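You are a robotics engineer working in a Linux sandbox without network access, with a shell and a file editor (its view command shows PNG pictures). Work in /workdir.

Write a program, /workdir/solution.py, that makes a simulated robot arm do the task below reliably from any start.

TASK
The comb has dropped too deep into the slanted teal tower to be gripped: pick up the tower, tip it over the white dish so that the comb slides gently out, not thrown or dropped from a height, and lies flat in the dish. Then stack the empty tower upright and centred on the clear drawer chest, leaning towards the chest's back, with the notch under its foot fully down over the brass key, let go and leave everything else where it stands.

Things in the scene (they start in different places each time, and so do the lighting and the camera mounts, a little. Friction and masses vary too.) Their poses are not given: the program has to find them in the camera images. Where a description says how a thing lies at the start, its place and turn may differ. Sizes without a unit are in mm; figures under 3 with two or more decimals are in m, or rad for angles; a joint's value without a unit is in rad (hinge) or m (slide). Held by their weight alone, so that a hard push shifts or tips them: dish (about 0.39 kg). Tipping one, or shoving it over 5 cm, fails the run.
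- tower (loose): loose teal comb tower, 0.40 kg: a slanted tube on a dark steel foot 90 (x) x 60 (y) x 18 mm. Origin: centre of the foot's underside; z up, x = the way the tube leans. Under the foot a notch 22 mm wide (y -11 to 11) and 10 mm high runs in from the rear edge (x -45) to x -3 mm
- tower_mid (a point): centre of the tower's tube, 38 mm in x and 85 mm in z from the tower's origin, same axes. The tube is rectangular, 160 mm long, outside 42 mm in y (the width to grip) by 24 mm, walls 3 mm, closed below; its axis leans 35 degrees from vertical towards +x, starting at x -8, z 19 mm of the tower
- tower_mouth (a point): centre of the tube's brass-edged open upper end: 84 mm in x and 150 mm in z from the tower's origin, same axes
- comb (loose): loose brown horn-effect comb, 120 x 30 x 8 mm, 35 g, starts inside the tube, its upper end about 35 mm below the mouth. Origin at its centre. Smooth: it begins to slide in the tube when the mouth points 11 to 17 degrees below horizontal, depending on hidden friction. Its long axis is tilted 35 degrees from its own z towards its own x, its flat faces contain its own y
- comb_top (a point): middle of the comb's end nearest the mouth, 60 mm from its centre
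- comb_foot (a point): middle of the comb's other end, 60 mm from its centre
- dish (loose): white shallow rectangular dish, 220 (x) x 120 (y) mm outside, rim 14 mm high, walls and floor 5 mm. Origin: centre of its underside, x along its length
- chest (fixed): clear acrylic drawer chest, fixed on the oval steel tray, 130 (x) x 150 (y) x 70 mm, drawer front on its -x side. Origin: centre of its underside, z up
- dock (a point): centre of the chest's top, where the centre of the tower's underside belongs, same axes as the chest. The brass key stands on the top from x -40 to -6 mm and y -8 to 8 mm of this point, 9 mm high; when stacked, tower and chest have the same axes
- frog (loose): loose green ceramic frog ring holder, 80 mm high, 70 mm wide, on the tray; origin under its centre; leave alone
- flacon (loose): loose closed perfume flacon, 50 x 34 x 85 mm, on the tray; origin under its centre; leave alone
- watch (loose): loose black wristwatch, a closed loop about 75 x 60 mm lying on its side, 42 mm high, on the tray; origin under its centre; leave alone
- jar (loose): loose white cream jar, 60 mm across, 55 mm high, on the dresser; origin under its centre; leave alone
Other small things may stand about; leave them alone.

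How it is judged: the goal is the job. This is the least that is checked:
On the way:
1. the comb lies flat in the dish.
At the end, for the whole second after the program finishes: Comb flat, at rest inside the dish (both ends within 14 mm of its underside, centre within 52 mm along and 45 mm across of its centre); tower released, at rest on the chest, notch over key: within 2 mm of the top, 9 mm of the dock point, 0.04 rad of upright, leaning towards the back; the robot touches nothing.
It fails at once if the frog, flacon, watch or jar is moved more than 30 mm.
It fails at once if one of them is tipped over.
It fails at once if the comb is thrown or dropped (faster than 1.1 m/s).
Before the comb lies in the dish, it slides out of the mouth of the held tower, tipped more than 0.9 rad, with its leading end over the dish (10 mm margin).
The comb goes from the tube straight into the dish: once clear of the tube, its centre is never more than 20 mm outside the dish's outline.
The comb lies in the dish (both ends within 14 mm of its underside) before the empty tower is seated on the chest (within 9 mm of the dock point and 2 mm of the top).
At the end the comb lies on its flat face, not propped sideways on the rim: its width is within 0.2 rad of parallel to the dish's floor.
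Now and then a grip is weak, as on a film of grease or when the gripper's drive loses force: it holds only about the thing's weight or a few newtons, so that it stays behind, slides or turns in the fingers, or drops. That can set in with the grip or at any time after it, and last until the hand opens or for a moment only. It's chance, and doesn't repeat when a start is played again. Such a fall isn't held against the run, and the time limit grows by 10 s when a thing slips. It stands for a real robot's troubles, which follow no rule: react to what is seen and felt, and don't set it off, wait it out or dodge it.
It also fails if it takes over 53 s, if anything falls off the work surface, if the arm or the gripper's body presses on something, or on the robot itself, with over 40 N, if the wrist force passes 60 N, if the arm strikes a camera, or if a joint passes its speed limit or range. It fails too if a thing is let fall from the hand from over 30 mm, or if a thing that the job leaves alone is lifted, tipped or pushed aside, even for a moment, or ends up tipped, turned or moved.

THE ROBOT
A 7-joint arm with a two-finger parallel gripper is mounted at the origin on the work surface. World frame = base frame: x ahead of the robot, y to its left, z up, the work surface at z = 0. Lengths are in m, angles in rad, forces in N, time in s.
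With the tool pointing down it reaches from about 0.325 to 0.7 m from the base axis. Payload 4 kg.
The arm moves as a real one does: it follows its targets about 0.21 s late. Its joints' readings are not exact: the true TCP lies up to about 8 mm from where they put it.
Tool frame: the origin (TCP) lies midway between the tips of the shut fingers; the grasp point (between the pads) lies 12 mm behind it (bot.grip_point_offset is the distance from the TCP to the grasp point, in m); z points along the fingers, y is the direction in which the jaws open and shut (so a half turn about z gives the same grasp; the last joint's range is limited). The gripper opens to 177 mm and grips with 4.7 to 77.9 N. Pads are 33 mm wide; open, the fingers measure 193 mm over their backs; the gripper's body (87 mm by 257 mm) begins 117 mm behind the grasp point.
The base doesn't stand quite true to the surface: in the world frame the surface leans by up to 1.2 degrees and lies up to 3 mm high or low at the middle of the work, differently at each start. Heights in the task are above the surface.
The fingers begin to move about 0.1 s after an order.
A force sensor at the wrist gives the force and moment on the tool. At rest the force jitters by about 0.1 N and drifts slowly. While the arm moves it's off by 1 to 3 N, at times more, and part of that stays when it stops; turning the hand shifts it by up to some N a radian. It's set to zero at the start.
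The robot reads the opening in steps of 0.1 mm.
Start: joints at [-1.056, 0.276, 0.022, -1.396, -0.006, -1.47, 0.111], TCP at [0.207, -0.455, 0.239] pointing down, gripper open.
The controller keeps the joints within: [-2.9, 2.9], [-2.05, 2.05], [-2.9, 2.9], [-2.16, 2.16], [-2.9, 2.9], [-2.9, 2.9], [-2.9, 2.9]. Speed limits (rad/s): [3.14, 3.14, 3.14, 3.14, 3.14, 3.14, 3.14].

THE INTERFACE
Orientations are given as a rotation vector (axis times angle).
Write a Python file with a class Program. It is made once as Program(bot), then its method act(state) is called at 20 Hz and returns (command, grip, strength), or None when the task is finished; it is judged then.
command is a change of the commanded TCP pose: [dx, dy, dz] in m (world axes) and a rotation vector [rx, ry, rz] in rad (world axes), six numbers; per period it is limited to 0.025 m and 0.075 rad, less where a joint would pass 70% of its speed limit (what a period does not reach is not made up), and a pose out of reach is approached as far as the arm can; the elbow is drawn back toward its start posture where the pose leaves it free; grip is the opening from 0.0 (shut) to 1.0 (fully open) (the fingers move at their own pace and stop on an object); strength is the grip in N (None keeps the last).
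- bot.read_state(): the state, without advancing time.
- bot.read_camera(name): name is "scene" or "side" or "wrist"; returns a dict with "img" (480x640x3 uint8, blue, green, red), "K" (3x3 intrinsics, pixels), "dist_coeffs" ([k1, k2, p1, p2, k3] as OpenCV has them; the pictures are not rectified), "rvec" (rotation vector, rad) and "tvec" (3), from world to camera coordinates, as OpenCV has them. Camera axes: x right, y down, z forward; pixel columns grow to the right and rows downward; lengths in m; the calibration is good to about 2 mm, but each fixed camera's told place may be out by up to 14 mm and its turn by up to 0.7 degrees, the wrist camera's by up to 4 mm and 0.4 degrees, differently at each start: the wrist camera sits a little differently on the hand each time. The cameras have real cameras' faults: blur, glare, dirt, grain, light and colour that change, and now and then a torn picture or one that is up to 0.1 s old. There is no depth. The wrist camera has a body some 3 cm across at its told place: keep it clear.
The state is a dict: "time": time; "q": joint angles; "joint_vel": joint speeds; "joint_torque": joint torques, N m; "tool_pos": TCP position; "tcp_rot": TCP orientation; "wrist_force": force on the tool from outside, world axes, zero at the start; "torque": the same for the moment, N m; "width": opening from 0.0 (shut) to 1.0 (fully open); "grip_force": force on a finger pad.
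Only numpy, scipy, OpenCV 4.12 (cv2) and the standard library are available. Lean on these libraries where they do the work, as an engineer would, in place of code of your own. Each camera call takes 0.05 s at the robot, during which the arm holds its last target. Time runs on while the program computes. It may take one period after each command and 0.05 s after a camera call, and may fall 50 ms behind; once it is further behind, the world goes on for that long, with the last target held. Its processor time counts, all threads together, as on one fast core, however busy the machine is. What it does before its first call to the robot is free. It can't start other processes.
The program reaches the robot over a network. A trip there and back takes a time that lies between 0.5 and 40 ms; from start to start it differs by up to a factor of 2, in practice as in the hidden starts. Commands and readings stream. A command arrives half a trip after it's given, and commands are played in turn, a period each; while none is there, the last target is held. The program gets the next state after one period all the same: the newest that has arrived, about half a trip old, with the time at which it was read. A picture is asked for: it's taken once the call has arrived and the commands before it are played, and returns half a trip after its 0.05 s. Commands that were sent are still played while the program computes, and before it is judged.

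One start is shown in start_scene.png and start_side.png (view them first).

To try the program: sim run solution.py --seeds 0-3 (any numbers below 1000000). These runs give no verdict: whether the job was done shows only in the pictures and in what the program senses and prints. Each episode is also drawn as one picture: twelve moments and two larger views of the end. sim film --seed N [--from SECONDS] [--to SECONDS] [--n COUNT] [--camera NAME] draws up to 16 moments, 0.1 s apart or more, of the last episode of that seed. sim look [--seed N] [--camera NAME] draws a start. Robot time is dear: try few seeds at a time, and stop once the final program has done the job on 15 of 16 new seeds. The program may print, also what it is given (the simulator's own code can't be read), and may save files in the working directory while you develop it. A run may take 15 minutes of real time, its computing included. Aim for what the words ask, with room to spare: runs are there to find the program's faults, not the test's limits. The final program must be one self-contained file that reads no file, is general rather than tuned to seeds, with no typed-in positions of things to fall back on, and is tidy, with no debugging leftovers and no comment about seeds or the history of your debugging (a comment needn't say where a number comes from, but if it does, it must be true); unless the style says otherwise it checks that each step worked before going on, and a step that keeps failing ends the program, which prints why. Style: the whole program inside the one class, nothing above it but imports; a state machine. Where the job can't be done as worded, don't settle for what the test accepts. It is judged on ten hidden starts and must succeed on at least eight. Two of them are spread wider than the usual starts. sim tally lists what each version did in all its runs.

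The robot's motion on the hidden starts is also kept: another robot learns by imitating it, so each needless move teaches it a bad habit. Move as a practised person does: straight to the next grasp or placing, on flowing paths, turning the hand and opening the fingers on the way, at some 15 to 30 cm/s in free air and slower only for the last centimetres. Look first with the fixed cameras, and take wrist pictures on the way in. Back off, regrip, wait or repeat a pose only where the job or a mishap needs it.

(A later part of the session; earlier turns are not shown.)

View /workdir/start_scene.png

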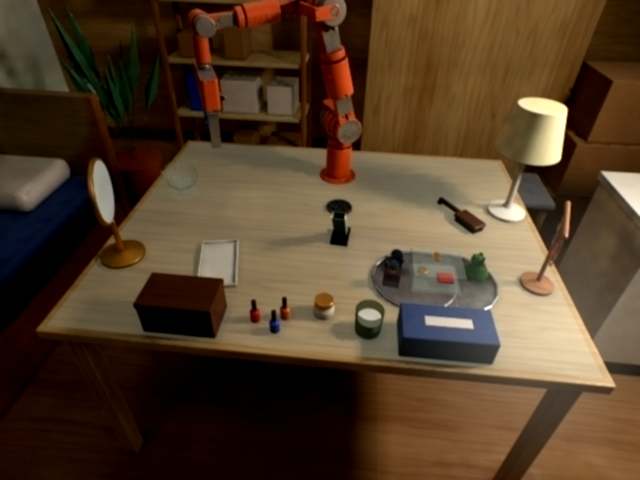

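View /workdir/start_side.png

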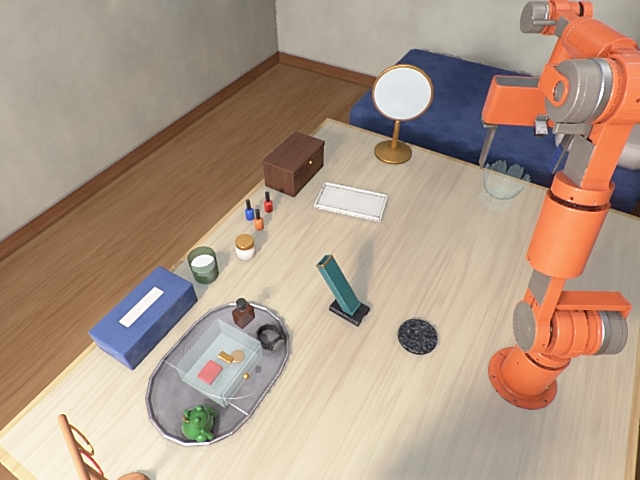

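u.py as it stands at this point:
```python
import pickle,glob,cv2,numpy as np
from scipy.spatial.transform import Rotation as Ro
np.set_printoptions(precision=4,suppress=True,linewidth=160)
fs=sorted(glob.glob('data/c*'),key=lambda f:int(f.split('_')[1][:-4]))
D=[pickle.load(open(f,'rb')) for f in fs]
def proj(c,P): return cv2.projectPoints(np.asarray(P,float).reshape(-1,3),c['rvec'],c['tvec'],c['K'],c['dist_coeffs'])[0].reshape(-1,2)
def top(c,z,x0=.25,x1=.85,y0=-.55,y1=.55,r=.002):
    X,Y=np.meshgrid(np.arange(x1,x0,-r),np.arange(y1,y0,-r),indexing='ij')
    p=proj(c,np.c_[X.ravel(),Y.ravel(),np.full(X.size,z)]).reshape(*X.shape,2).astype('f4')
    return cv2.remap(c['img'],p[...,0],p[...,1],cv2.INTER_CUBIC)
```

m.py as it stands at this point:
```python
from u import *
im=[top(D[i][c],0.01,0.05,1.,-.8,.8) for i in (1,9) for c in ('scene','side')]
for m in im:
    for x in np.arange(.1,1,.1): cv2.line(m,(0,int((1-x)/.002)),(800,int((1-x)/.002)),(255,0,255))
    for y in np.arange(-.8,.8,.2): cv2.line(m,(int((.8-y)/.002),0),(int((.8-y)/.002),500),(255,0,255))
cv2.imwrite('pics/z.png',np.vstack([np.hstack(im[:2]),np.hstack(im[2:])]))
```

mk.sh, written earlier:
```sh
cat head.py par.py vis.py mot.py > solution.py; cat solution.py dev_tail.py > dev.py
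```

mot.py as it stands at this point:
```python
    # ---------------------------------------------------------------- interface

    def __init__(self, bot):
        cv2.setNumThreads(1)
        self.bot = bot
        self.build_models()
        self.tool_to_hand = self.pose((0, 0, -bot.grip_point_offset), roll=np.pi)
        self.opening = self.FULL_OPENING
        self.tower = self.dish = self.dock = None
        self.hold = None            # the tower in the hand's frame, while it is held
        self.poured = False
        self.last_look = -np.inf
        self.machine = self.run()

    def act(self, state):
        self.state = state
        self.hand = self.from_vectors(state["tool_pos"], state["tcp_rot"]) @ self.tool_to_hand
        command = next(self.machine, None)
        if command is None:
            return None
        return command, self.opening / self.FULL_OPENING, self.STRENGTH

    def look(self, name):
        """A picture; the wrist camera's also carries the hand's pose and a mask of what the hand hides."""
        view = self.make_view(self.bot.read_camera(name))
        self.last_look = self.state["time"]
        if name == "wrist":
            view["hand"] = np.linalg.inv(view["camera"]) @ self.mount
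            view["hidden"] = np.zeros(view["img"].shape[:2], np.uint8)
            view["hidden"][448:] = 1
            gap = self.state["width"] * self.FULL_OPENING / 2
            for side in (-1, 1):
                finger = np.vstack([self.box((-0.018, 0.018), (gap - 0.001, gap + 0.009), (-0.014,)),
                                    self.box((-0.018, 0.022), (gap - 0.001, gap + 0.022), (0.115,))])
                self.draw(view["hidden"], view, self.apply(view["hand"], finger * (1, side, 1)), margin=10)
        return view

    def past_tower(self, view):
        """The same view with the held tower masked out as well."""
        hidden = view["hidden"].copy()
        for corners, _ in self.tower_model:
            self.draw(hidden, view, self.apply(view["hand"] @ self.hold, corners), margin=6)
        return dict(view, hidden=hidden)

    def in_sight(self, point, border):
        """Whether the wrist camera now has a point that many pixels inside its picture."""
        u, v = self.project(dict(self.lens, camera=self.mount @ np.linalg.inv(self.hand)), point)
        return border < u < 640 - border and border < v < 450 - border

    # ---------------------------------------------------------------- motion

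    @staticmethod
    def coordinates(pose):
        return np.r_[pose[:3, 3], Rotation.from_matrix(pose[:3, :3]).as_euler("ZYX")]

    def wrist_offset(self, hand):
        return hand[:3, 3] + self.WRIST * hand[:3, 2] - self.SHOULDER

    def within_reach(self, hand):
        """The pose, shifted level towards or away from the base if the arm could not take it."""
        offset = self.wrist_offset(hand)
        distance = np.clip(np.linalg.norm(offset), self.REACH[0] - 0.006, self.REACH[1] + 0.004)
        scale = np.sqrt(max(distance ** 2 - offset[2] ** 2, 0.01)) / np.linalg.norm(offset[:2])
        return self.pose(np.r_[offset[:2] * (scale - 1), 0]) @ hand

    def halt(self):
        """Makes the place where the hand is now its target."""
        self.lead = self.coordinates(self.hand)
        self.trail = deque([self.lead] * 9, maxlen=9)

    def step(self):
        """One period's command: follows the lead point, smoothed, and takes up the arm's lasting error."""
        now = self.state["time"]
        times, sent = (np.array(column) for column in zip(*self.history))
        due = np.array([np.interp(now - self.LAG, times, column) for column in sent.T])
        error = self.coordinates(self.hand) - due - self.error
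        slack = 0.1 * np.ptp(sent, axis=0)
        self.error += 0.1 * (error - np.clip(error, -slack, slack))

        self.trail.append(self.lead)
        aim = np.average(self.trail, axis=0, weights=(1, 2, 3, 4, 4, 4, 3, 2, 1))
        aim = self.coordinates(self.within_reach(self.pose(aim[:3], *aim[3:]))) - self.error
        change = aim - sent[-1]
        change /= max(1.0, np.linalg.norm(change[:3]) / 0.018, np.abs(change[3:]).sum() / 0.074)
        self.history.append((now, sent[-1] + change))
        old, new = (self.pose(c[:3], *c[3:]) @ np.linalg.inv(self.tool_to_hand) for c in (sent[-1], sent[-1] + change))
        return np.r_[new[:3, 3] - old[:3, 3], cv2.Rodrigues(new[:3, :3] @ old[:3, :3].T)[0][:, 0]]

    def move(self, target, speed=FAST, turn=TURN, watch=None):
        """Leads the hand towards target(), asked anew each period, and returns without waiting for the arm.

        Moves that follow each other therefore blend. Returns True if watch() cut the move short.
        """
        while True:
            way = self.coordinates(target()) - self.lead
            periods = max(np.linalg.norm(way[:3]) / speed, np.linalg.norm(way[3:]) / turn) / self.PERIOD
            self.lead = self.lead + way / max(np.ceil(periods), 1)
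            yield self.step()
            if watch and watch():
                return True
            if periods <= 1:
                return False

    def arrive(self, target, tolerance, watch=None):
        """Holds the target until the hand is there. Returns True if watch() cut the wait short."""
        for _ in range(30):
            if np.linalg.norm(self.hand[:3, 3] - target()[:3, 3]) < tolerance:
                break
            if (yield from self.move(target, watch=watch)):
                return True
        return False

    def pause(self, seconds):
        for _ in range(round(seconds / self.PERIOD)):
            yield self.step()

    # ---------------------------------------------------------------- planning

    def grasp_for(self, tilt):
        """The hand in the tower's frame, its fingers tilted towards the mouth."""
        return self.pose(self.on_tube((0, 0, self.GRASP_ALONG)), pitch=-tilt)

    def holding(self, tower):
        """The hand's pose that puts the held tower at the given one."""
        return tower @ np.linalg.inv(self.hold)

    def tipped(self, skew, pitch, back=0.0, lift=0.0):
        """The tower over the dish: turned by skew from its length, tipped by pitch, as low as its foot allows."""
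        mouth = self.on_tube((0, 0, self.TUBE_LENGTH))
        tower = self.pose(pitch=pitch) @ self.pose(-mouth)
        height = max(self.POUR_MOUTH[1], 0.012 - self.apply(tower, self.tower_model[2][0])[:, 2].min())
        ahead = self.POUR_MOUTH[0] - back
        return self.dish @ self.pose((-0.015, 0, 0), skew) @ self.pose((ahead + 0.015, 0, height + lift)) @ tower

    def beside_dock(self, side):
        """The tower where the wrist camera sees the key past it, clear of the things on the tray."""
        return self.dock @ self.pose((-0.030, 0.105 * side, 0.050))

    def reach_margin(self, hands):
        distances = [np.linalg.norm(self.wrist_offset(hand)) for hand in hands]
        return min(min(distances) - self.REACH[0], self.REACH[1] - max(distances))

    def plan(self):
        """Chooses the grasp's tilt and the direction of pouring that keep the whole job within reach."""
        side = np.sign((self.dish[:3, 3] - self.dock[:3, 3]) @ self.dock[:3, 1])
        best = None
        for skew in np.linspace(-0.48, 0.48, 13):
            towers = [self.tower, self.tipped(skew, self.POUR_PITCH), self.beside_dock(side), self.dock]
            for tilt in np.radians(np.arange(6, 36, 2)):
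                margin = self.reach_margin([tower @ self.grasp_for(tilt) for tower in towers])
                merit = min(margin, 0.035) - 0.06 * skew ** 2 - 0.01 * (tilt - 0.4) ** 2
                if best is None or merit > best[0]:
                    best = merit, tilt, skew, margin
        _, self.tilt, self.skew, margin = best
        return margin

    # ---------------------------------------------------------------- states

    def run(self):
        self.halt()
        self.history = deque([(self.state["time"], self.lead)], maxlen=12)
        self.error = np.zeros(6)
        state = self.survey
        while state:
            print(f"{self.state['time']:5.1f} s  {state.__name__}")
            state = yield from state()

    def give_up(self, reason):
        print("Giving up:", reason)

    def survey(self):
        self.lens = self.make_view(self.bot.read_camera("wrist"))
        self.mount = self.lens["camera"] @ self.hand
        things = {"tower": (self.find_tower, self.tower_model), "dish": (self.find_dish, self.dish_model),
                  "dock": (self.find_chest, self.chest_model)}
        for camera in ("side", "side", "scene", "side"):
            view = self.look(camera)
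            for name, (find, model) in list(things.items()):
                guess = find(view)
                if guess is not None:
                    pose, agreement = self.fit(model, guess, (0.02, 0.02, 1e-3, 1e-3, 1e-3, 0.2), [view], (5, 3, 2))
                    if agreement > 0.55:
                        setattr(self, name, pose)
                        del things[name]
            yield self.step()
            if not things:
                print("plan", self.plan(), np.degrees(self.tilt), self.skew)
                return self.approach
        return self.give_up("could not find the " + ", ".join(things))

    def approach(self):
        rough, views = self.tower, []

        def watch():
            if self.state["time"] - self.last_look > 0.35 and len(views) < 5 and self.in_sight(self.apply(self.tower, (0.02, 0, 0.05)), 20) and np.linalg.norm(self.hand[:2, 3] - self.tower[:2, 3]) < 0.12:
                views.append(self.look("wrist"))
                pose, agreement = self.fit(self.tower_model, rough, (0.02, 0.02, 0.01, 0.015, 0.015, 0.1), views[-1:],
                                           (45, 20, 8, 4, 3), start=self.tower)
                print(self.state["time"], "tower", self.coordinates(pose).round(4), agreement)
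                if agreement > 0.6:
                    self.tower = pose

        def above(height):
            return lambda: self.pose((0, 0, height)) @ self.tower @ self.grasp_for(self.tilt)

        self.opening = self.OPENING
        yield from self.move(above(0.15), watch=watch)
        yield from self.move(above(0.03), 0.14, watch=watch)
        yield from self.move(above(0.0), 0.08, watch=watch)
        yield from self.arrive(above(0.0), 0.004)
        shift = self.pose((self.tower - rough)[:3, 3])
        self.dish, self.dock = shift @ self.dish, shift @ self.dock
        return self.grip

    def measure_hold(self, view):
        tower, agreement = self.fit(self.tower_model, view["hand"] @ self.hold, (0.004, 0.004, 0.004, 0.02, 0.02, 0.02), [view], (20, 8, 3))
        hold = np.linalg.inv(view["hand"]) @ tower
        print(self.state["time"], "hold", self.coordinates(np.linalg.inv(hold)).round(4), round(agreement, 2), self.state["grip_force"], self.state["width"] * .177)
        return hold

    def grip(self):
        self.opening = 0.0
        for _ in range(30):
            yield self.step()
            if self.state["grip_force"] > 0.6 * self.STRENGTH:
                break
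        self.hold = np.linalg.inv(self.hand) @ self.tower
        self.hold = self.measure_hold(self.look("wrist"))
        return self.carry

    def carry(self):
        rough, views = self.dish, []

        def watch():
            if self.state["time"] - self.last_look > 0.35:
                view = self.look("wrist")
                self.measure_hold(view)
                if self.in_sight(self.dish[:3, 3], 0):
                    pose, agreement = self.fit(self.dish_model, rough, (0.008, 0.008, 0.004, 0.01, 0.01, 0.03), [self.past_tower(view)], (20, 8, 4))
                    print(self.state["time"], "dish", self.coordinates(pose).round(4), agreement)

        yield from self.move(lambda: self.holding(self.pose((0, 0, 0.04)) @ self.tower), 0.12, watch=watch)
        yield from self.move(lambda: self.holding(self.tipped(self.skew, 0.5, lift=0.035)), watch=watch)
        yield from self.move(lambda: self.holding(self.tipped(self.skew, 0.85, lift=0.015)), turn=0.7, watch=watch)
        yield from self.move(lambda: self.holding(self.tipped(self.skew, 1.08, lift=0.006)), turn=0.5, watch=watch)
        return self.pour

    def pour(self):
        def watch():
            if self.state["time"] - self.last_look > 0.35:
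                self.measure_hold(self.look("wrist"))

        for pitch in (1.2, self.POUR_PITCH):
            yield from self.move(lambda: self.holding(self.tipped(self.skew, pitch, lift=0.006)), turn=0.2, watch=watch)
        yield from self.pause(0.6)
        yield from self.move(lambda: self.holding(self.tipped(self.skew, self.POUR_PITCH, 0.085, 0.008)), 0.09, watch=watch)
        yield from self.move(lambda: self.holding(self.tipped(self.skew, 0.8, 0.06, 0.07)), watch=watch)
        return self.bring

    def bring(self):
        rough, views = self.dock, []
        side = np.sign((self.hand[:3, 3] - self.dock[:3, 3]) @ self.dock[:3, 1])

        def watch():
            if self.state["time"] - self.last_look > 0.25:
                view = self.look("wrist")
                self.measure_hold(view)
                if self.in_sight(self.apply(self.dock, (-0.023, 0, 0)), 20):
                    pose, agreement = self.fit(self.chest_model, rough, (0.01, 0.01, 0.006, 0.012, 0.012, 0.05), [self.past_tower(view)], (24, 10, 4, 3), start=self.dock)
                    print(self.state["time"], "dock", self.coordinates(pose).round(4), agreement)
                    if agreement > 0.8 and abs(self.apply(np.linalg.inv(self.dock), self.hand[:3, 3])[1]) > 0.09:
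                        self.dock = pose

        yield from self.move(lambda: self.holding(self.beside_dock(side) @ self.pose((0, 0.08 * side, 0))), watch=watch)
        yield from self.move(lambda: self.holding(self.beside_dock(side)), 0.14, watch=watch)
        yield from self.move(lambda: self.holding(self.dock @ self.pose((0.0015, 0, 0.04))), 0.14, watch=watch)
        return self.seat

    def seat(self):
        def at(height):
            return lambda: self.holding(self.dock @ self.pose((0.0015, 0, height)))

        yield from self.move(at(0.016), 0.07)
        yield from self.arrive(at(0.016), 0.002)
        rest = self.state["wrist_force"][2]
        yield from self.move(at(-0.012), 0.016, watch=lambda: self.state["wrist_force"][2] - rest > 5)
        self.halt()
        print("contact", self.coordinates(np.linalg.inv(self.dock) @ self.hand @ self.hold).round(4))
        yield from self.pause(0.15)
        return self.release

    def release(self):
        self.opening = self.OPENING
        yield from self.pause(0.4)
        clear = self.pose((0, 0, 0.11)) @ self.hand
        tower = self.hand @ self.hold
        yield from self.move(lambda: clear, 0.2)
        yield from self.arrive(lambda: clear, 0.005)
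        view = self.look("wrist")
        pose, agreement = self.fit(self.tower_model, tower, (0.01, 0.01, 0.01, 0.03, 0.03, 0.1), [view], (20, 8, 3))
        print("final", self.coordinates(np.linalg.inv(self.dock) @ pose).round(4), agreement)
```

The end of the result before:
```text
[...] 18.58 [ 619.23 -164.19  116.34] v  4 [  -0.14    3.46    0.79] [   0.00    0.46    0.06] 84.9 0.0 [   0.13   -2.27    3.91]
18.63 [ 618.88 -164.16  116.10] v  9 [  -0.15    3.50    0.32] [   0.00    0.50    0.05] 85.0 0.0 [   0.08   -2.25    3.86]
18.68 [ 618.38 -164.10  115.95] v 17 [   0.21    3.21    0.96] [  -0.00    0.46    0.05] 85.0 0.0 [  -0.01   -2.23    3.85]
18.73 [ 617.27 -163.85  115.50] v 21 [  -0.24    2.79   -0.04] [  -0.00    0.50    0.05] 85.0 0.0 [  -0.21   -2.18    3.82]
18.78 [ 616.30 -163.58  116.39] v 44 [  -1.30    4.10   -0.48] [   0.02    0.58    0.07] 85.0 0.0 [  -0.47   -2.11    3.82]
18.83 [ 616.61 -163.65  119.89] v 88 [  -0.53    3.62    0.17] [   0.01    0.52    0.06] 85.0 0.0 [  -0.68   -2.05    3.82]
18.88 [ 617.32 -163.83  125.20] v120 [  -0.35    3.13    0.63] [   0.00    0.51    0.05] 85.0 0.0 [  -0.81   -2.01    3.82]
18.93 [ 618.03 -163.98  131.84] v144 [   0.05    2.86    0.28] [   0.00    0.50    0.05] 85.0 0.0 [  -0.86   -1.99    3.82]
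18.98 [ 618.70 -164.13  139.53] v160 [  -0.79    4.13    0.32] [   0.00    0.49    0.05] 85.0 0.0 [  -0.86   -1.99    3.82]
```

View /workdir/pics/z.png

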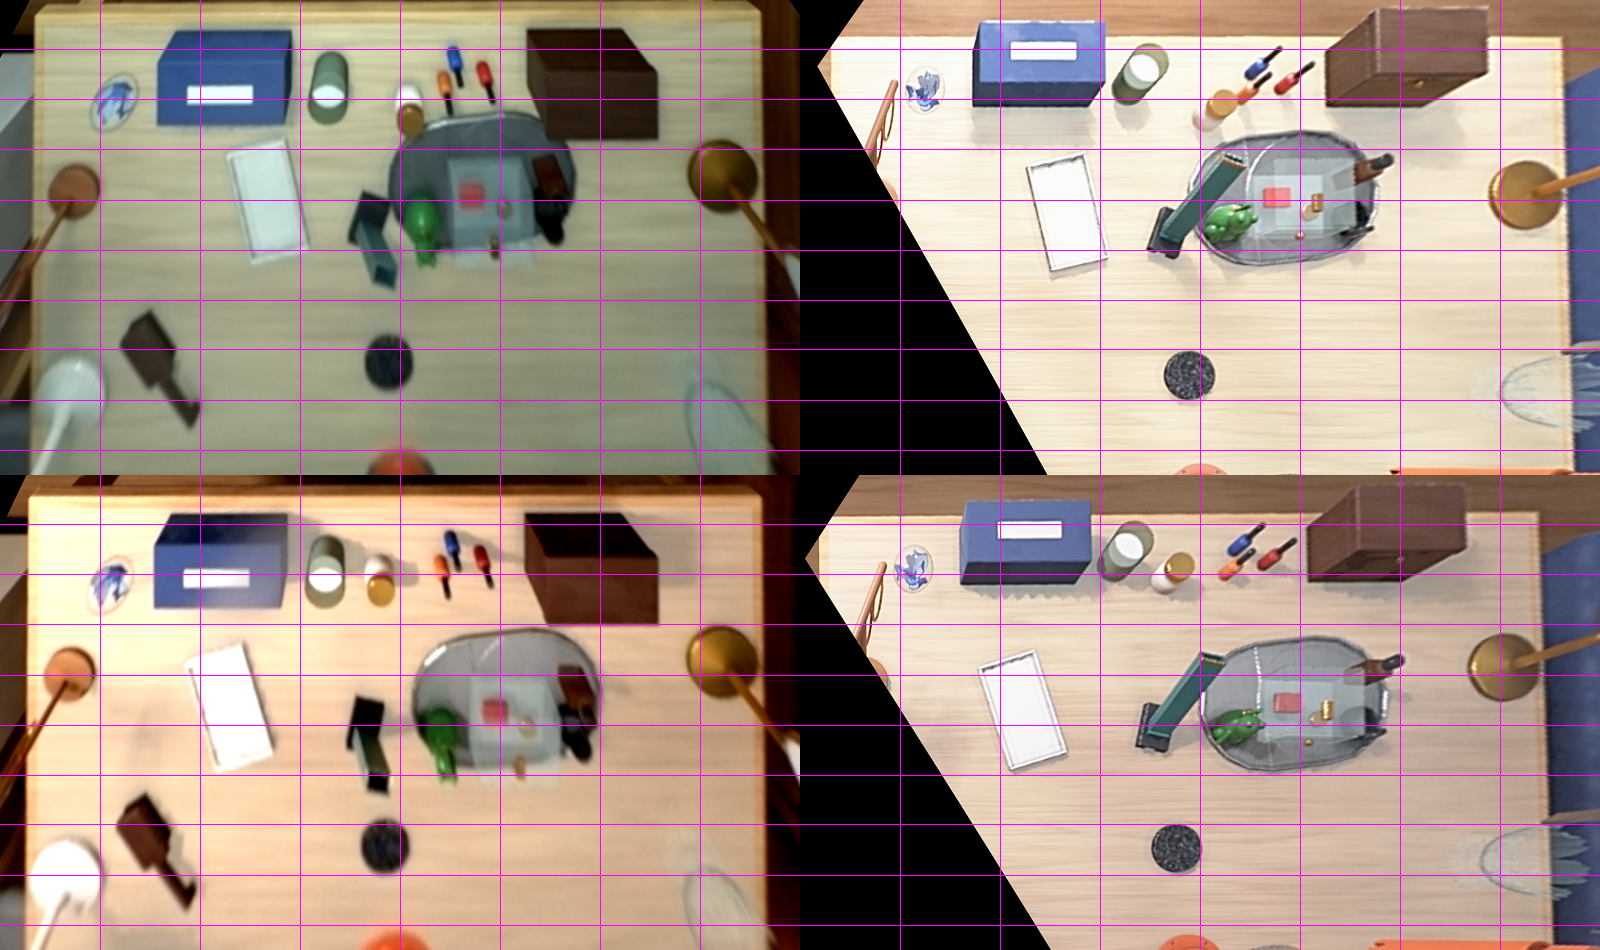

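```bash
cd /workdir; cat > off.py <<'E'
from u import *
import importlib,solution,time
cv2.setNumThreads(1)
class B:
    grip_point_offset=.0115
    def read_camera(s,n): return s.shot
bot=B();p=solution.Program(bot)
def view(s):
    bot.shot=s['shot'];p.state=s['state'];p.mount=s['mount'];p.hold=s['hold'];return p.look(s['name'])
def show(v,model,T,col=(255,0,255),im=None):
    if im is None:
        im=v['img'].copy()
        if v['hidden'] is not None: im[v['hidden']>0]*=.6
        im=im.astype('u1')
    for c,_ in model:
        h=cv2.convexHull((p.project(v,p.apply(T,c))*16).astype('i4'));cv2.polylines(im,[h],True,col,1,cv2.LINE_AA,4)
    return im
def sheet(im,n=3,f='t'):
    while len(im)%n: im.append(im[0]*0)
    cv2.imwrite(f'pics/{f}.png',np.vstack([np.hstack(im[i:i+n]) for i in range(0,len(im),n)]))
E
cat > m.py <<'E'
from off import *
M=[(p.box((-.1097,.1097),(-.0597,.0597),(0,.0135)),(1,0,-1))]
for d in D:
    v=p.make_view(d['side']);T,q=p.fit(M,p.find_dish(v),(0.02, 0.02, 1e-3, 1e-3, 1e-3, 0.2),[v],(5,3,2));print(p.coordinates(T)[[0,1,3]],q)
ims=[]
for f in sorted(glob.glob('data/r*')):
    log,shots=pickle.load(open(f,'rb'));vs=[];T=None
    for s in shots:
        if 5.8<s['state']['time']<14.2:
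            v=p.past_tower(view(s));r=s['dish']
            m,w=p.match_outline(v,M,r if T is None else T,4)
            if w<10:continue
            vs.append(v);T,q=p.fit(M,r,(.008,.008,.005,.01,.01,.03),vs[-5:],(20,8,4),start=T);print(s['state']['time'],w,p.coordinates(T),q)
            if len(vs)<5 or len(vs)==7: ims.append(show(v,M,T))
sheet(ims)
rng=np.random.default_rng(0);U=rng.uniform;ms=[]
p.POUR_MOUTH=(-.057,.033)
for i in range(150):
    s=rng.choice([-1,1]);p.tower=p.pose((U(.44,.6),U(-.1,.1),0),U(-.5,.5));p.dish=p.pose((U(.5,.66),s*U(.17,.37),0),U(-.35,.35));p.dock=p.pose((U(.5,.63),-s*U(.17,.4),.075),U(-.2,.2))
    ms.append(p.plan())
print(np.sort(ms)[::5])
E
python3 m.py
```

View /workdir/pics/t.png

```text
[ 0.513  -0.2676  0.1644] 1.0
[0.5811 0.2602 0.2293] 0.7166666666666667
[ 0.5605 -0.3105 -0.3115] 1.0
[ 0.5802 -0.341  -0.2073] 1.0
[ 0.5532  0.1675 -0.3136] 0.9916666666666667
[ 0.5712  0.3258 -0.2453] 1.0
[ 0.5993  0.2828 -0.184 ] 0.9
[0.633  0.3185 0.2266] 1.0
[ 0.5973 -0.2907 -0.083 ] 1.0
[0.5267 0.3519 0.2927] 0.9416666666666667
[ 0.5961 -0.2723  0.2547] 0.9484536082474226
[ 0.6571 -0.2866 -0.2502] 1.0
5.95 12 [ 0.5779  0.2794 -0.0018  0.2297  0.0003  0.    ] 0.275
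6.35 34 [ 0.5725  0.276   0.0031  0.2416  0.0007 -0.0011] 0.8863636363636364
6.7 50 [ 0.5662  0.2747 -0.0033  0.2519 -0.     -0.0061] 0.5789473684210527
7.0583 29 [ 0.5652  0.2743 -0.0038  0.25    0.0014 -0.0073] 0.5887096774193549
7.4583 33 [ 0.5637  0.2735 -0.0024  0.2513  0.0005 -0.0092] 0.59375
7.8167 29 [ 0.5644  0.2735 -0.0027  0.2508  0.0043 -0.0091] 0.6271186440677966
8.1667 26 [ 0.5651  0.273  -0.0024  0.2434  0.006  -0.0004] 0.6568047337278107
8.5667 23 [ 0.5662  0.2725 -0.0011  0.2358  0.0006 -0.0008] 0.647887323943662
8.925 22 [ 0.567   0.2719 -0.001   0.2279  0.0018 -0.0027] 0.6356589147286822
9.325 21 [ 0.5693  0.2721 -0.0002  0.2266  0.0027 -0.0034] 0.6283185840707964
10.125 19 [ 0.5725  0.2726  0.0002  0.2269  0.0027 -0.0031] 0.711340206185567
10.4833 15 [ 0.5788  0.2739  0.0003  0.2262  0.0036 -0.0015] 0.9210526315789473
12.7583 19 [ 0.5792  0.2736  0.0005  0.2234  0.0039 -0.0006] 0.868421052631579
13.0583 42 [0.5793 0.2735 0.0002 0.2227 0.0072 0.0001] 0.9207920792079208
13.3583 66 [ 0.5793  0.2748  0.0005  0.2371  0.0034 -0.0049] 0.6466666666666666
13.6167 66 [ 0.5786  0.2764 -0.0019  0.2422  0.0092 -0.0092] 0.5410628019323671
13.9167 40 [ 0.5782  0.2776 -0.004   0.2361 -0.0051 -0.0051] 0.5941422594142259
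14.175 24 [ 0.5781  0.2779 -0.0037  0.2352 -0.0036 -0.0067] 0.5637860082304527
6.3333 20 [ 0.515  -0.2649  0.0015  0.1657  0.     -0.    ] 0.0
6.7 19 [ 0.5227 -0.2749  0.0026  0.1619 -0.0001  0.0002] 0.4
7.0583 15 [ 0.5224 -0.2783  0.0001  0.1703 -0.0004 -0.0004] 0.7441860465116279
7.4167 25 [ 0.522  -0.2794 -0.0015  0.172   0.0013 -0.0051] 0.8181818181818182
7.7833 17 [ 0.522  -0.2794 -0.0016  0.171   0.0008 -0.0045] 0.8452380952380952
8.1417 15 [ 0.5221 -0.2797 -0.0012  0.1685 -0.0014 -0.0016] 0.8777777777777778
8.5083 15 [ 0.5223 -0.2798 -0.0009  0.167  -0.0018 -0.0002] 0.9404761904761905
8.8667 13 [ 0.5224 -0.2798 -0.001   0.1683 -0.0007 -0.0028] 0.9404761904761905
9.225 11 [ 0.5227 -0.2794 -0.0008  0.1727 -0.0004 -0.0016] 0.9565217391304348
9.5917 11 [ 0.5231 -0.2796 -0.0007  0.1711  0.0008  0.0019] 0.9375
13.5667 10 [ 0.5222 -0.28   -0.0007  0.1684 -0.0001 -0.001 ] 0.9180327868852459
13.825 20 [ 0.5218 -0.2782 -0.0014  0.1871  0.0032 -0.0086] 0.765625
14.0833 20 [ 0.5218 -0.2777 -0.0016  0.1914  0.0031 -0.0084] 0.6527777777777778
[-0.0513 -0.0125  0.0025  0.0088  0.0136  0.0157  0.0195  0.0234  0.0302  0.0312  0.0326  0.034   0.0343  0.035   0.0352  0.0356  0.036   0.0362  0.037
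  0.0385  0.0388  0.0408  0.0419  0.0434  0.0446  0.0461  0.0502  0.0579  0.0683  0.0881]
```

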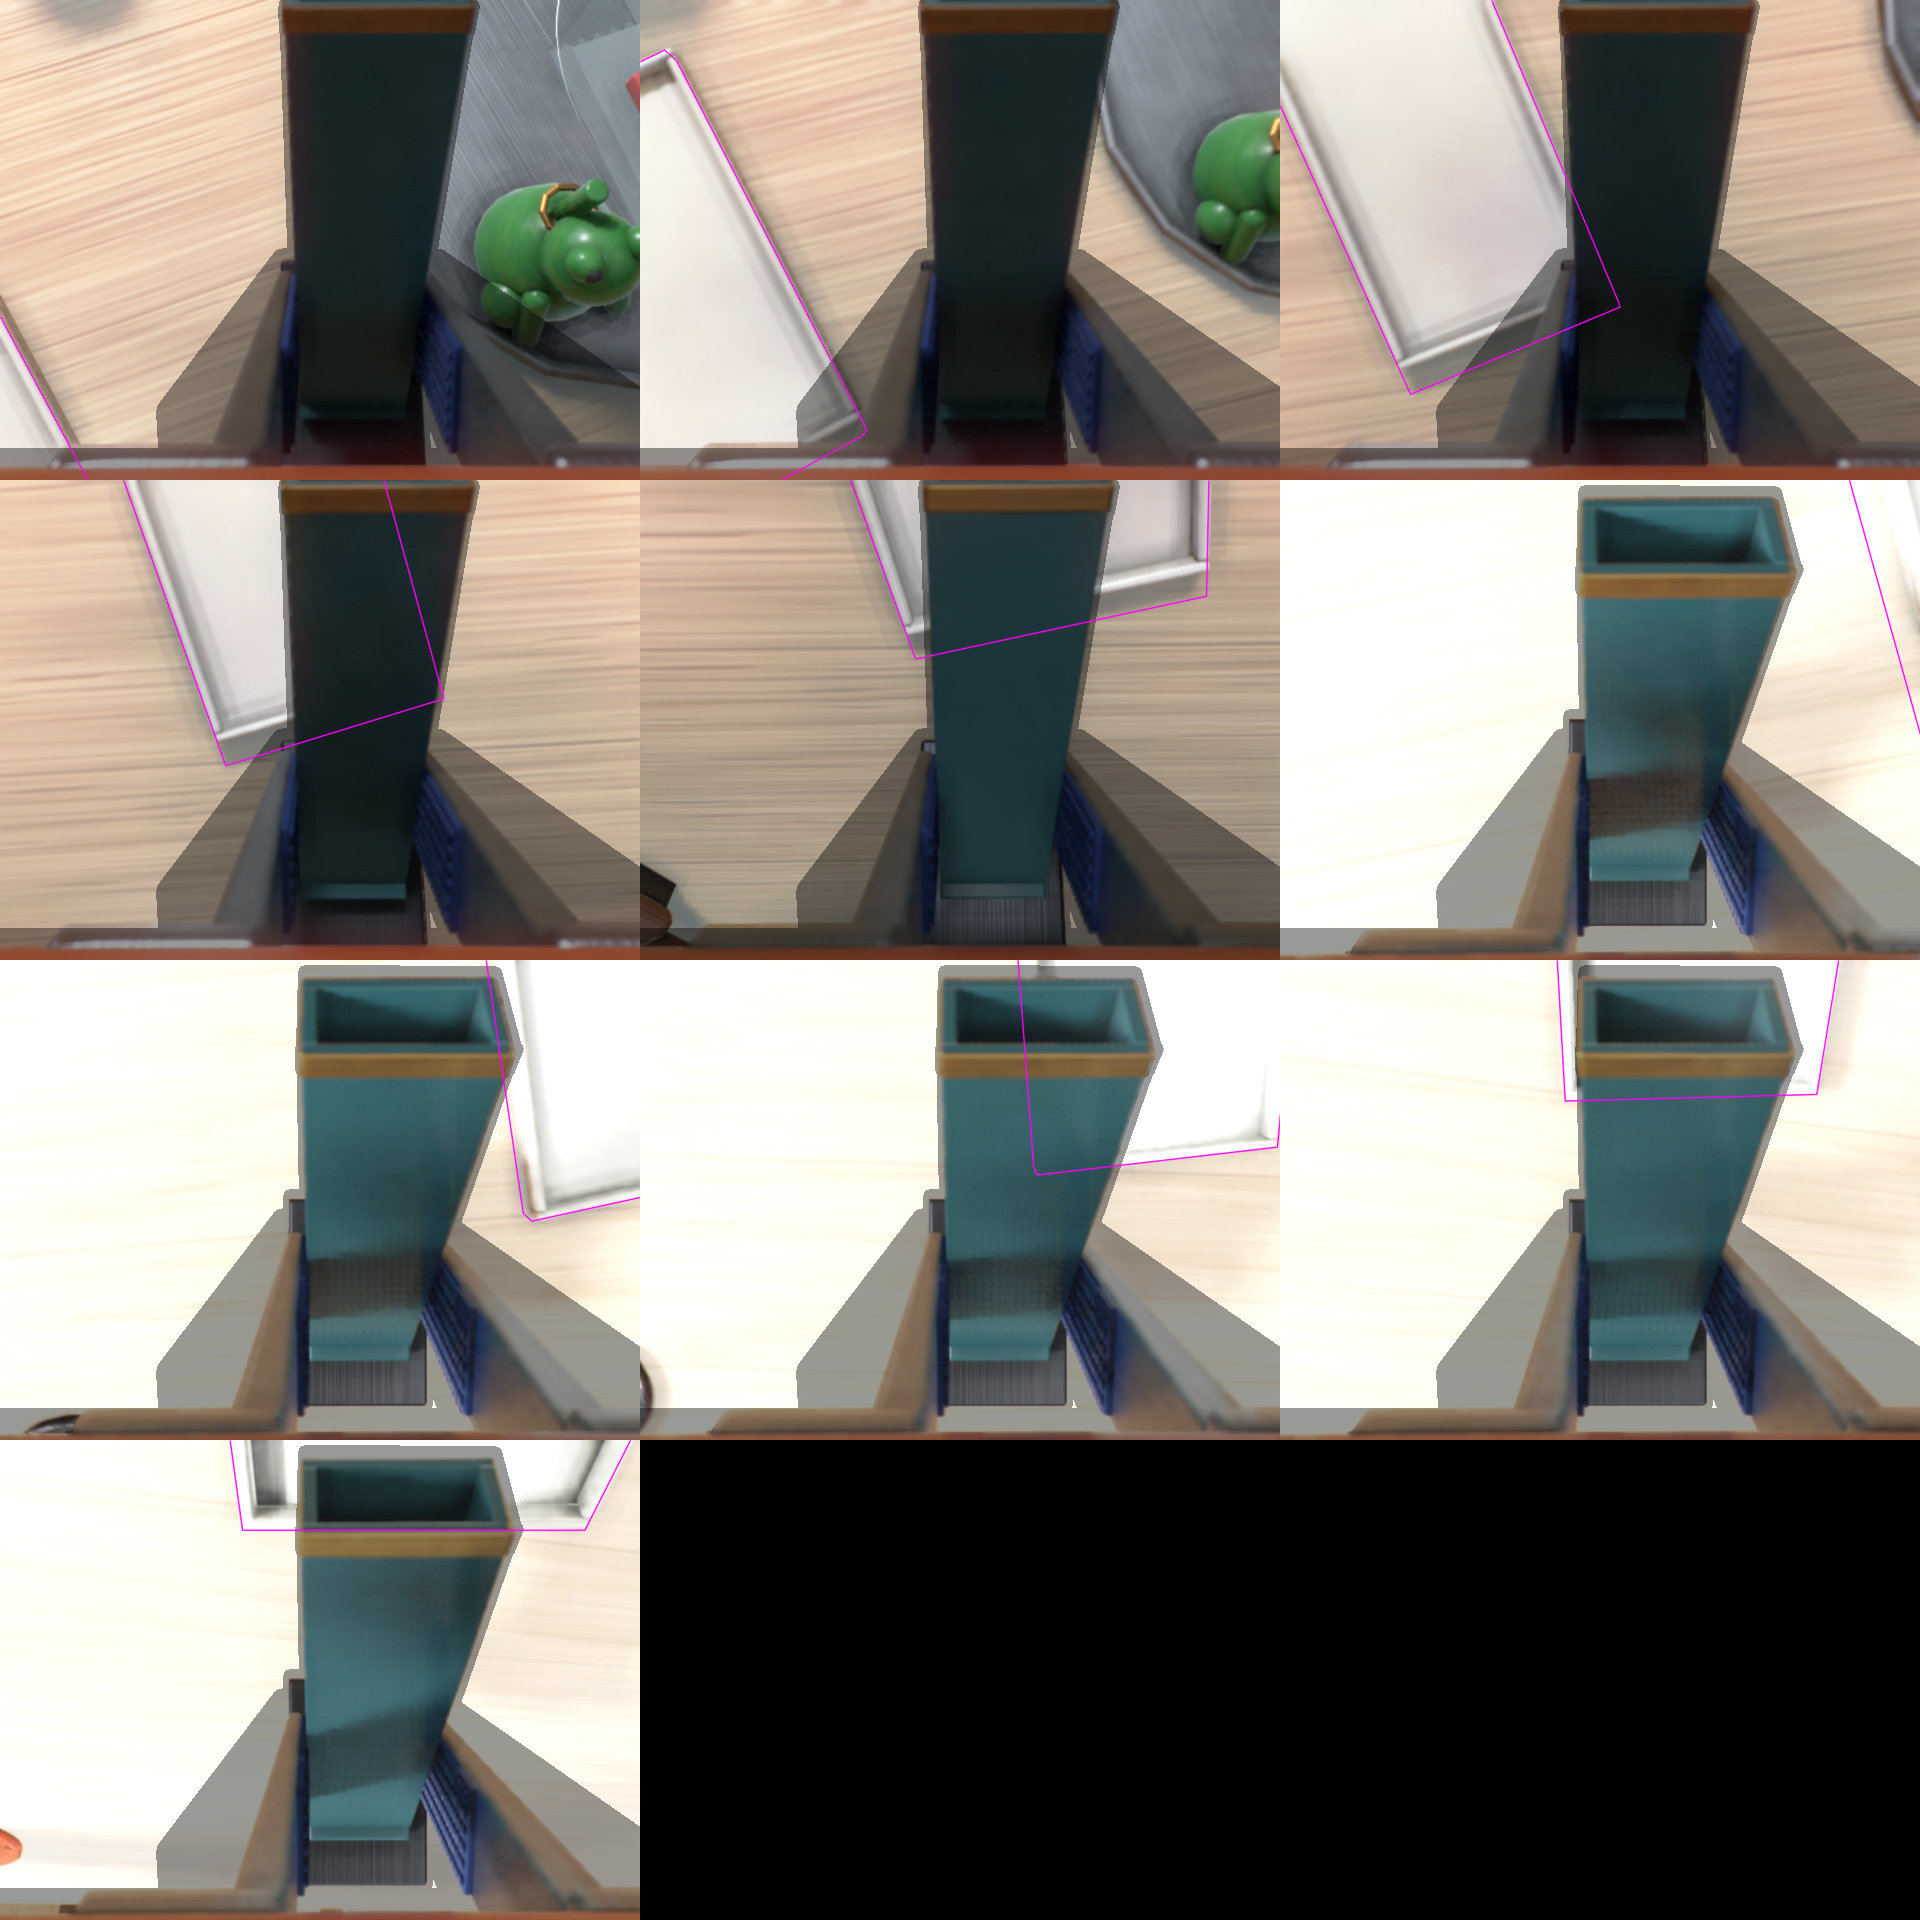

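```bash
cd /workdir; python3 - <<'E'
s=open('mot.py').read()
s=s.replace("(gap - 0.001, gap + 0.009)","(gap - 0.001, gap + 0.005)").replace("self.box((-0.018, 0.022), (gap - 0.001, gap + 0.022), (0.115,))","self.box((-0.018, 0.018), (gap - 0.001, gap + 0.012), (0.115,))").replace("margin=10","margin=12")
open('mot.py','w').write(s)
E
sh mk.sh; cat > m.py <<'E'
from off import *
M=[(p.box((-.105,.105),(-.055,.055),(.0135,)),(-.5,-.3,-.2)),(p.box((-.11,.11),(-.06,.06),(.0135,)),(.6,.3,.1))]
for d in D:
    v=p.make_view(d['side']);T,q=p.fit(M,p.find_dish(v),(0.02, 0.02, 1e-3, 1e-3, 1e-3, 0.2),[v],(5,3,2));print(p.coordinates(T)[[0,1,3]],q)
ims=[]
for f in sorted(glob.glob('data/r*')):
    log,shots=pickle.load(open(f,'rb'));vs=[];T=None
    for s in shots:
        if 5.8<s['state']['time']<9.2:
            v=p.past_tower(view(s));r=s['dish']
            m,w=p.match_outline(v,M,r if T is None else T,4)
            if w<10:continue
            vs.append(v);T,q=p.fit(M,r,(.008,.008,.005,.01,.01,.03),vs[-5:],(30,14,6,4),start=T);print(s['state']['time'],w,p.coordinates(T),q)
            if len(vs) in (2,3,6): ims.append(show(v,M,T))
    vs=[];T=None
    for s in shots:
        if s['state']['time']>14 and s is not shots[-1]:
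            v=p.past_tower(view(s));r=shots[20]['dock'];C=p.chest_model
            m,w=p.match_outline(v,C,r if T is None else T,4)
            if w<30:continue
            vs.append(v);T,q=p.fit(C,r,(.01,.01,.006,.012,.012,.05),vs[-5:],(24,10,4,3),start=T);print('dock',s['state']['time'],w,p.coordinates(T),q)
            if len(vs) in (2,3,4): ims.append(show(v,C,T))
sheet(ims)
E
python3 m.py
```

View /workdir/pics/t.png

```text
[ 0.5098 -0.2652  0.1619] 0.8163265306122449
[0.5672 0.2727 0.2329] 0.45323741007194246
[ 0.5481 -0.3038 -0.3112] 0.797752808988764
[ 0.5725 -0.3361 -0.2063] 0.8777777777777778
[ 0.5329  0.1634 -0.3132] 0.47692307692307695
[ 0.5594  0.3315 -0.2484] 0.8
[ 0.5971  0.2862 -0.1846] 0.9178082191780822
[0.6319 0.3203 0.2268] 0.7162162162162162
[ 0.5963 -0.2875 -0.0826] 0.8942307692307693
[0.5239 0.355  0.3052] 0.8333333333333334
[ 0.5954 -0.27    0.2603] 0.8421052631578947
[ 0.6407 -0.2785 -0.2588] 0.8275862068965517
5.95 17 [ 0.5789  0.2754 -0.0033  0.2372 -0.0001  0.    ] 0.475
6.35 92 [ 0.5793  0.2765 -0.006   0.2408 -0.0006 -0.0001] 0.8761061946902655
6.7 119 [ 0.579   0.2771 -0.0057  0.2412  0.0027  0.0144] 0.6523605150214592
7.0583 60 [ 0.5787  0.277  -0.0057  0.2419  0.005   0.015 ] 0.6305084745762712
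7.4583 56 [ 0.5788  0.2765 -0.0039  0.243   0.0084  0.0092] 0.5850144092219021
7.8167 45 [ 0.5786  0.2762 -0.003   0.2416  0.0077  0.0035] 0.6027027027027027
8.1667 40 [ 0.5783  0.276  -0.0019  0.2425  0.0034 -0.0123] 0.6375
8.5667 36 [ 0.5778  0.2754 -0.0011  0.2387  0.0012 -0.0058] 0.602510460251046
8.925 32 [ 0.5771  0.275  -0.0013  0.2385  0.0032 -0.0046] 0.6261682242990654
dock 14.175 120 [ 0.5947 -0.163   0.0697  0.017   0.0005 -0.    ] 0.9416666666666667
dock 14.475 197 [ 0.5957 -0.1631  0.069   0.0139  0.0177 -0.0021] 0.9651898734177216
dock 14.775 134 [ 0.5958 -0.1626  0.0696  0.0135  0.019  -0.0038] 0.977728285077951
6.3333 31 [ 0.5162 -0.272   0.0028  0.1664  0.      0.0004] 0.225
6.7 43 [ 0.5214 -0.2802 -0.001   0.1508 -0.0011  0.0005] 0.6935483870967742
7.0583 32 [ 0.5225 -0.2787  0.0002  0.1621 -0.004   0.0067] 0.6451612903225806
7.4167 49 [ 0.5218 -0.2803 -0.0023  0.1659 -0.0052 -0.0007] 0.5886524822695035
7.7833 32 [ 0.5219 -0.2803 -0.0022  0.1659 -0.0049 -0.0011] 0.627906976744186
8.1417 28 [ 0.5219 -0.2803 -0.0021  0.1662 -0.0048 -0.0014] 0.6282722513089005
8.5083 28 [ 0.5223 -0.2805 -0.0018  0.1633 -0.0022  0.0027] 0.6073619631901841
8.8667 25 [ 0.5224 -0.2804 -0.0017  0.1639 -0.0006  0.0018] 0.5786163522012578
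dock 15.3917 83 [ 0.5677  0.3737  0.0748 -0.0941  0.0003  0.0011] 0.5121951219512195
dock 15.6583 195 [ 0.5679  0.3709  0.0848 -0.0738  0.0105  0.0039] 0.7589928057553957
dock 15.9167 286 [ 0.5678  0.3715  0.0832 -0.0757  0.0102  0.0048] 0.7928571428571428
dock 16.175 283 [ 0.5677  0.3717  0.0828 -0.077   0.0097  0.0075] 0.8028503562945368
dock 16.4417 266 [ 0.5676  0.3716  0.0828 -0.0773  0.01    0.0086] 0.8050770625566637
dock 16.7 213 [ 0.5675  0.3717  0.0827 -0.077   0.0098  0.009 ] 0.8150851581508516
```

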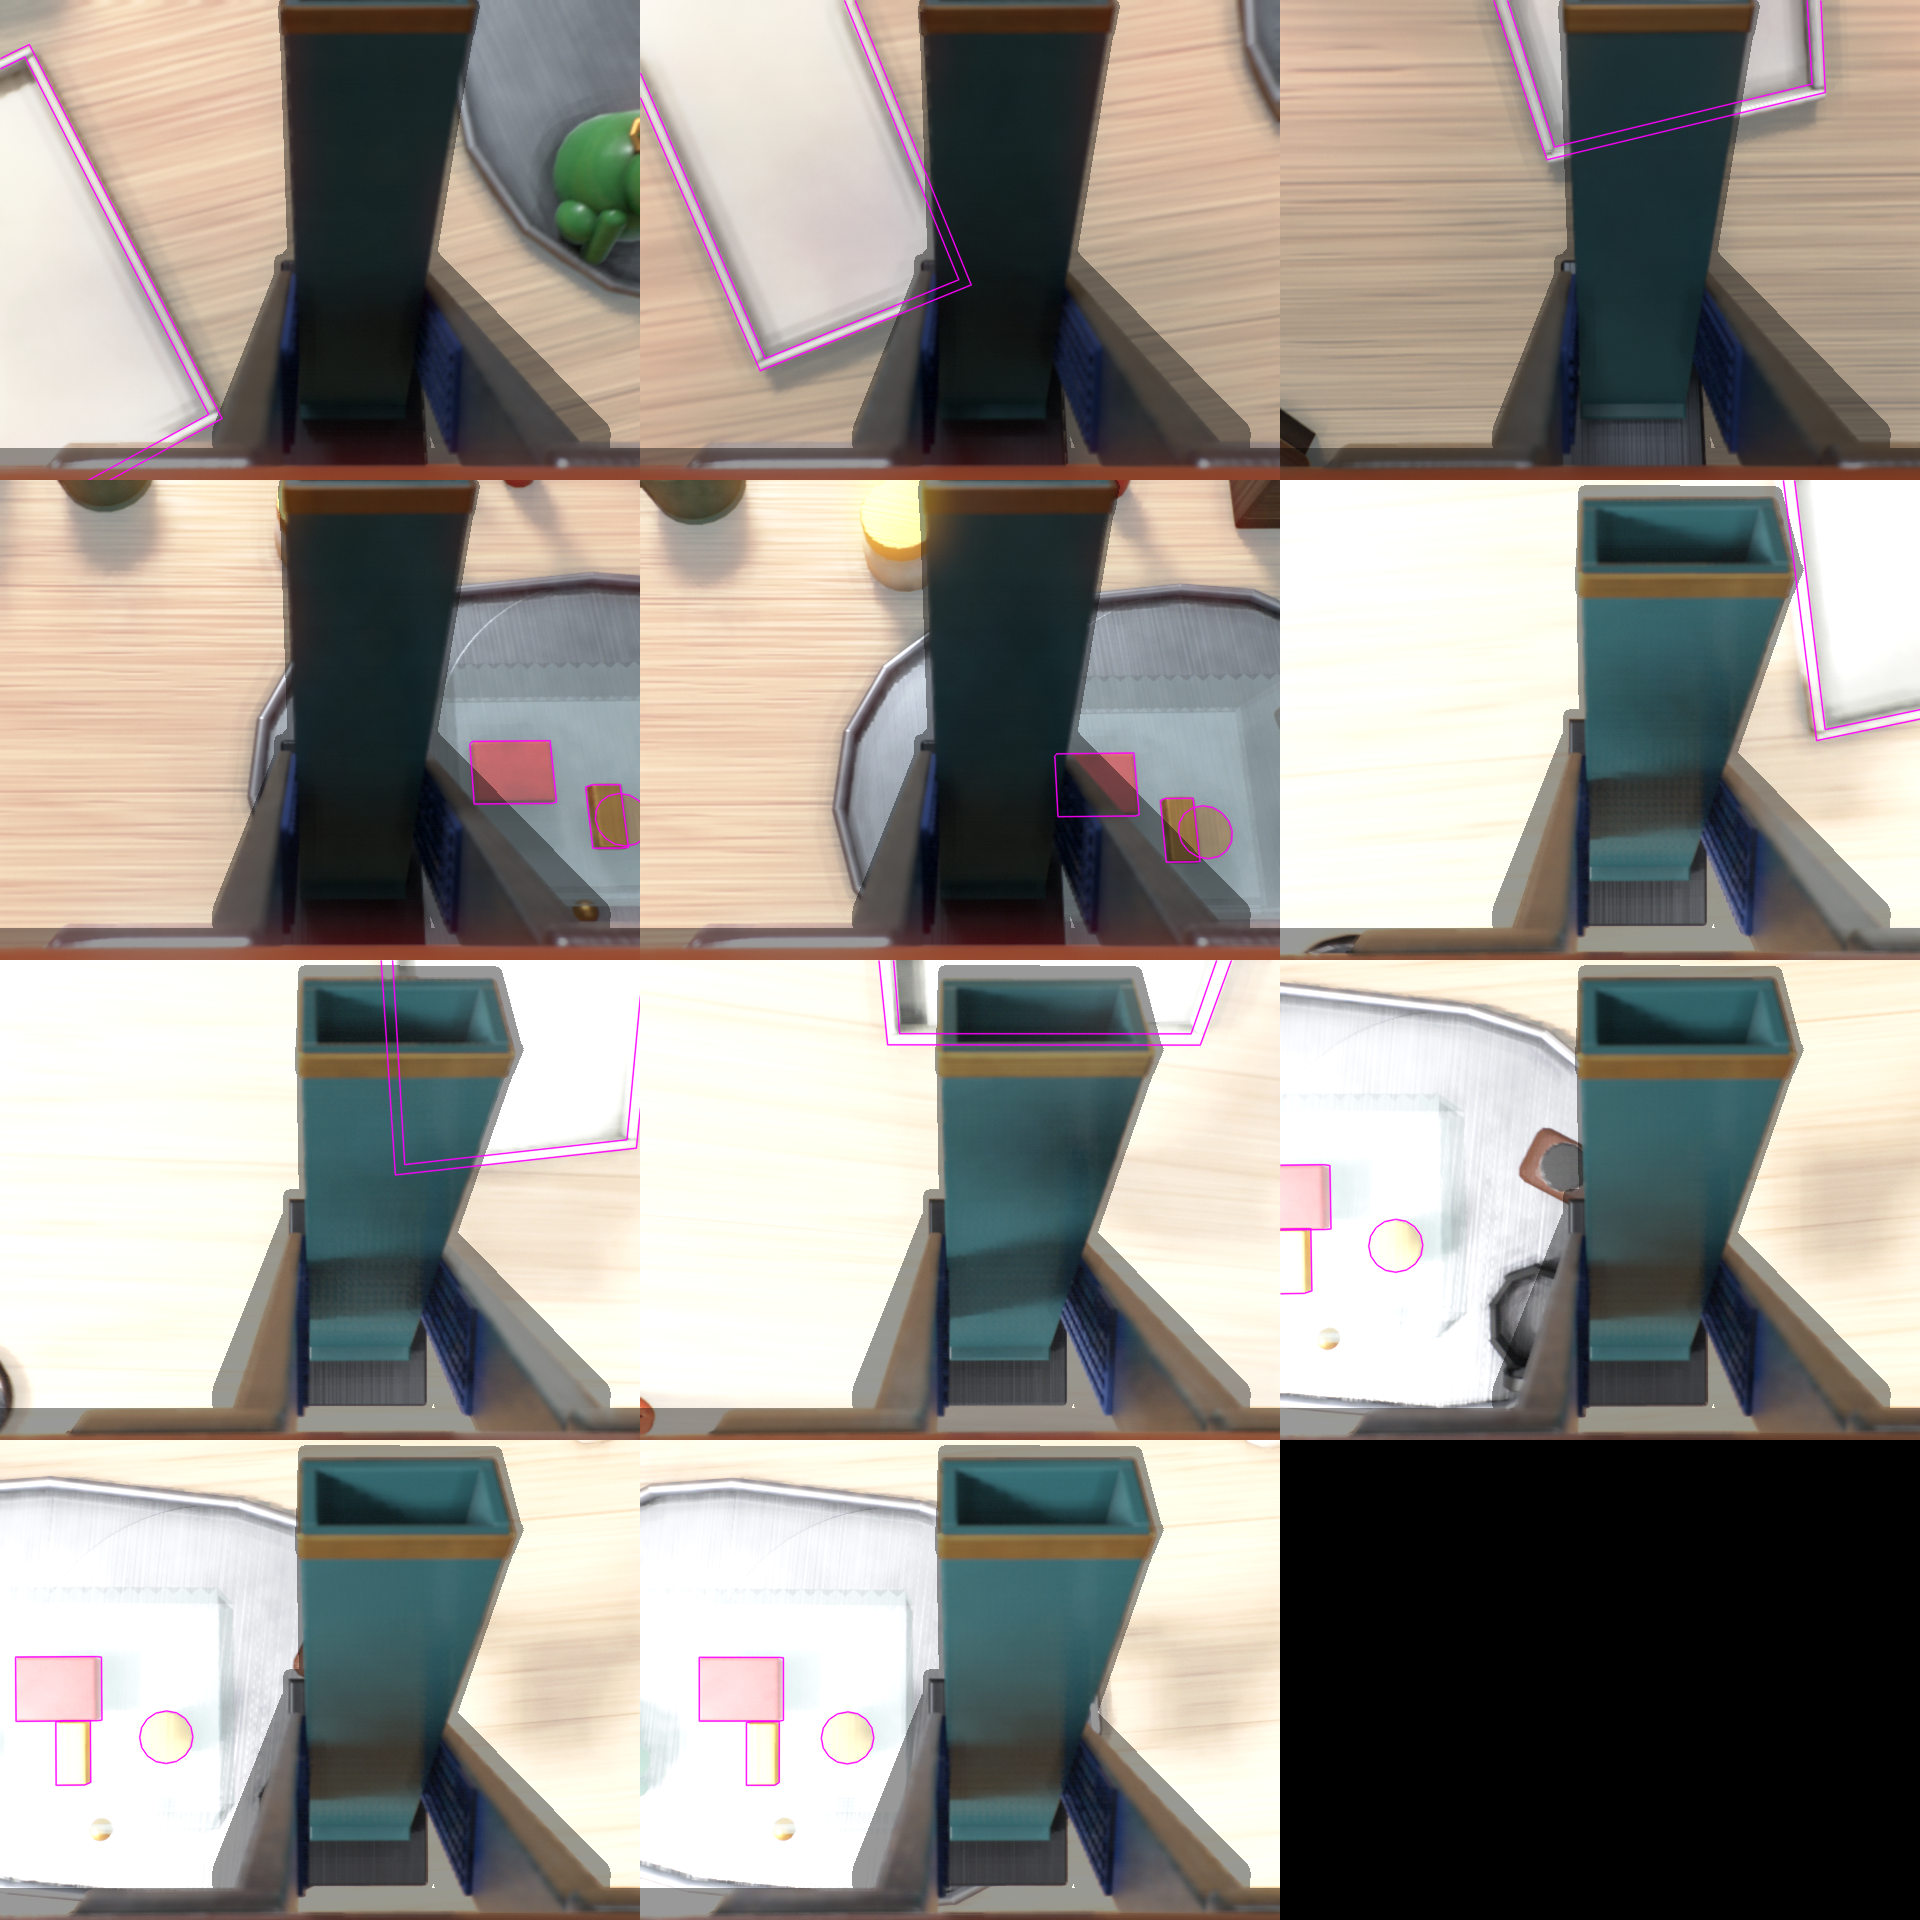

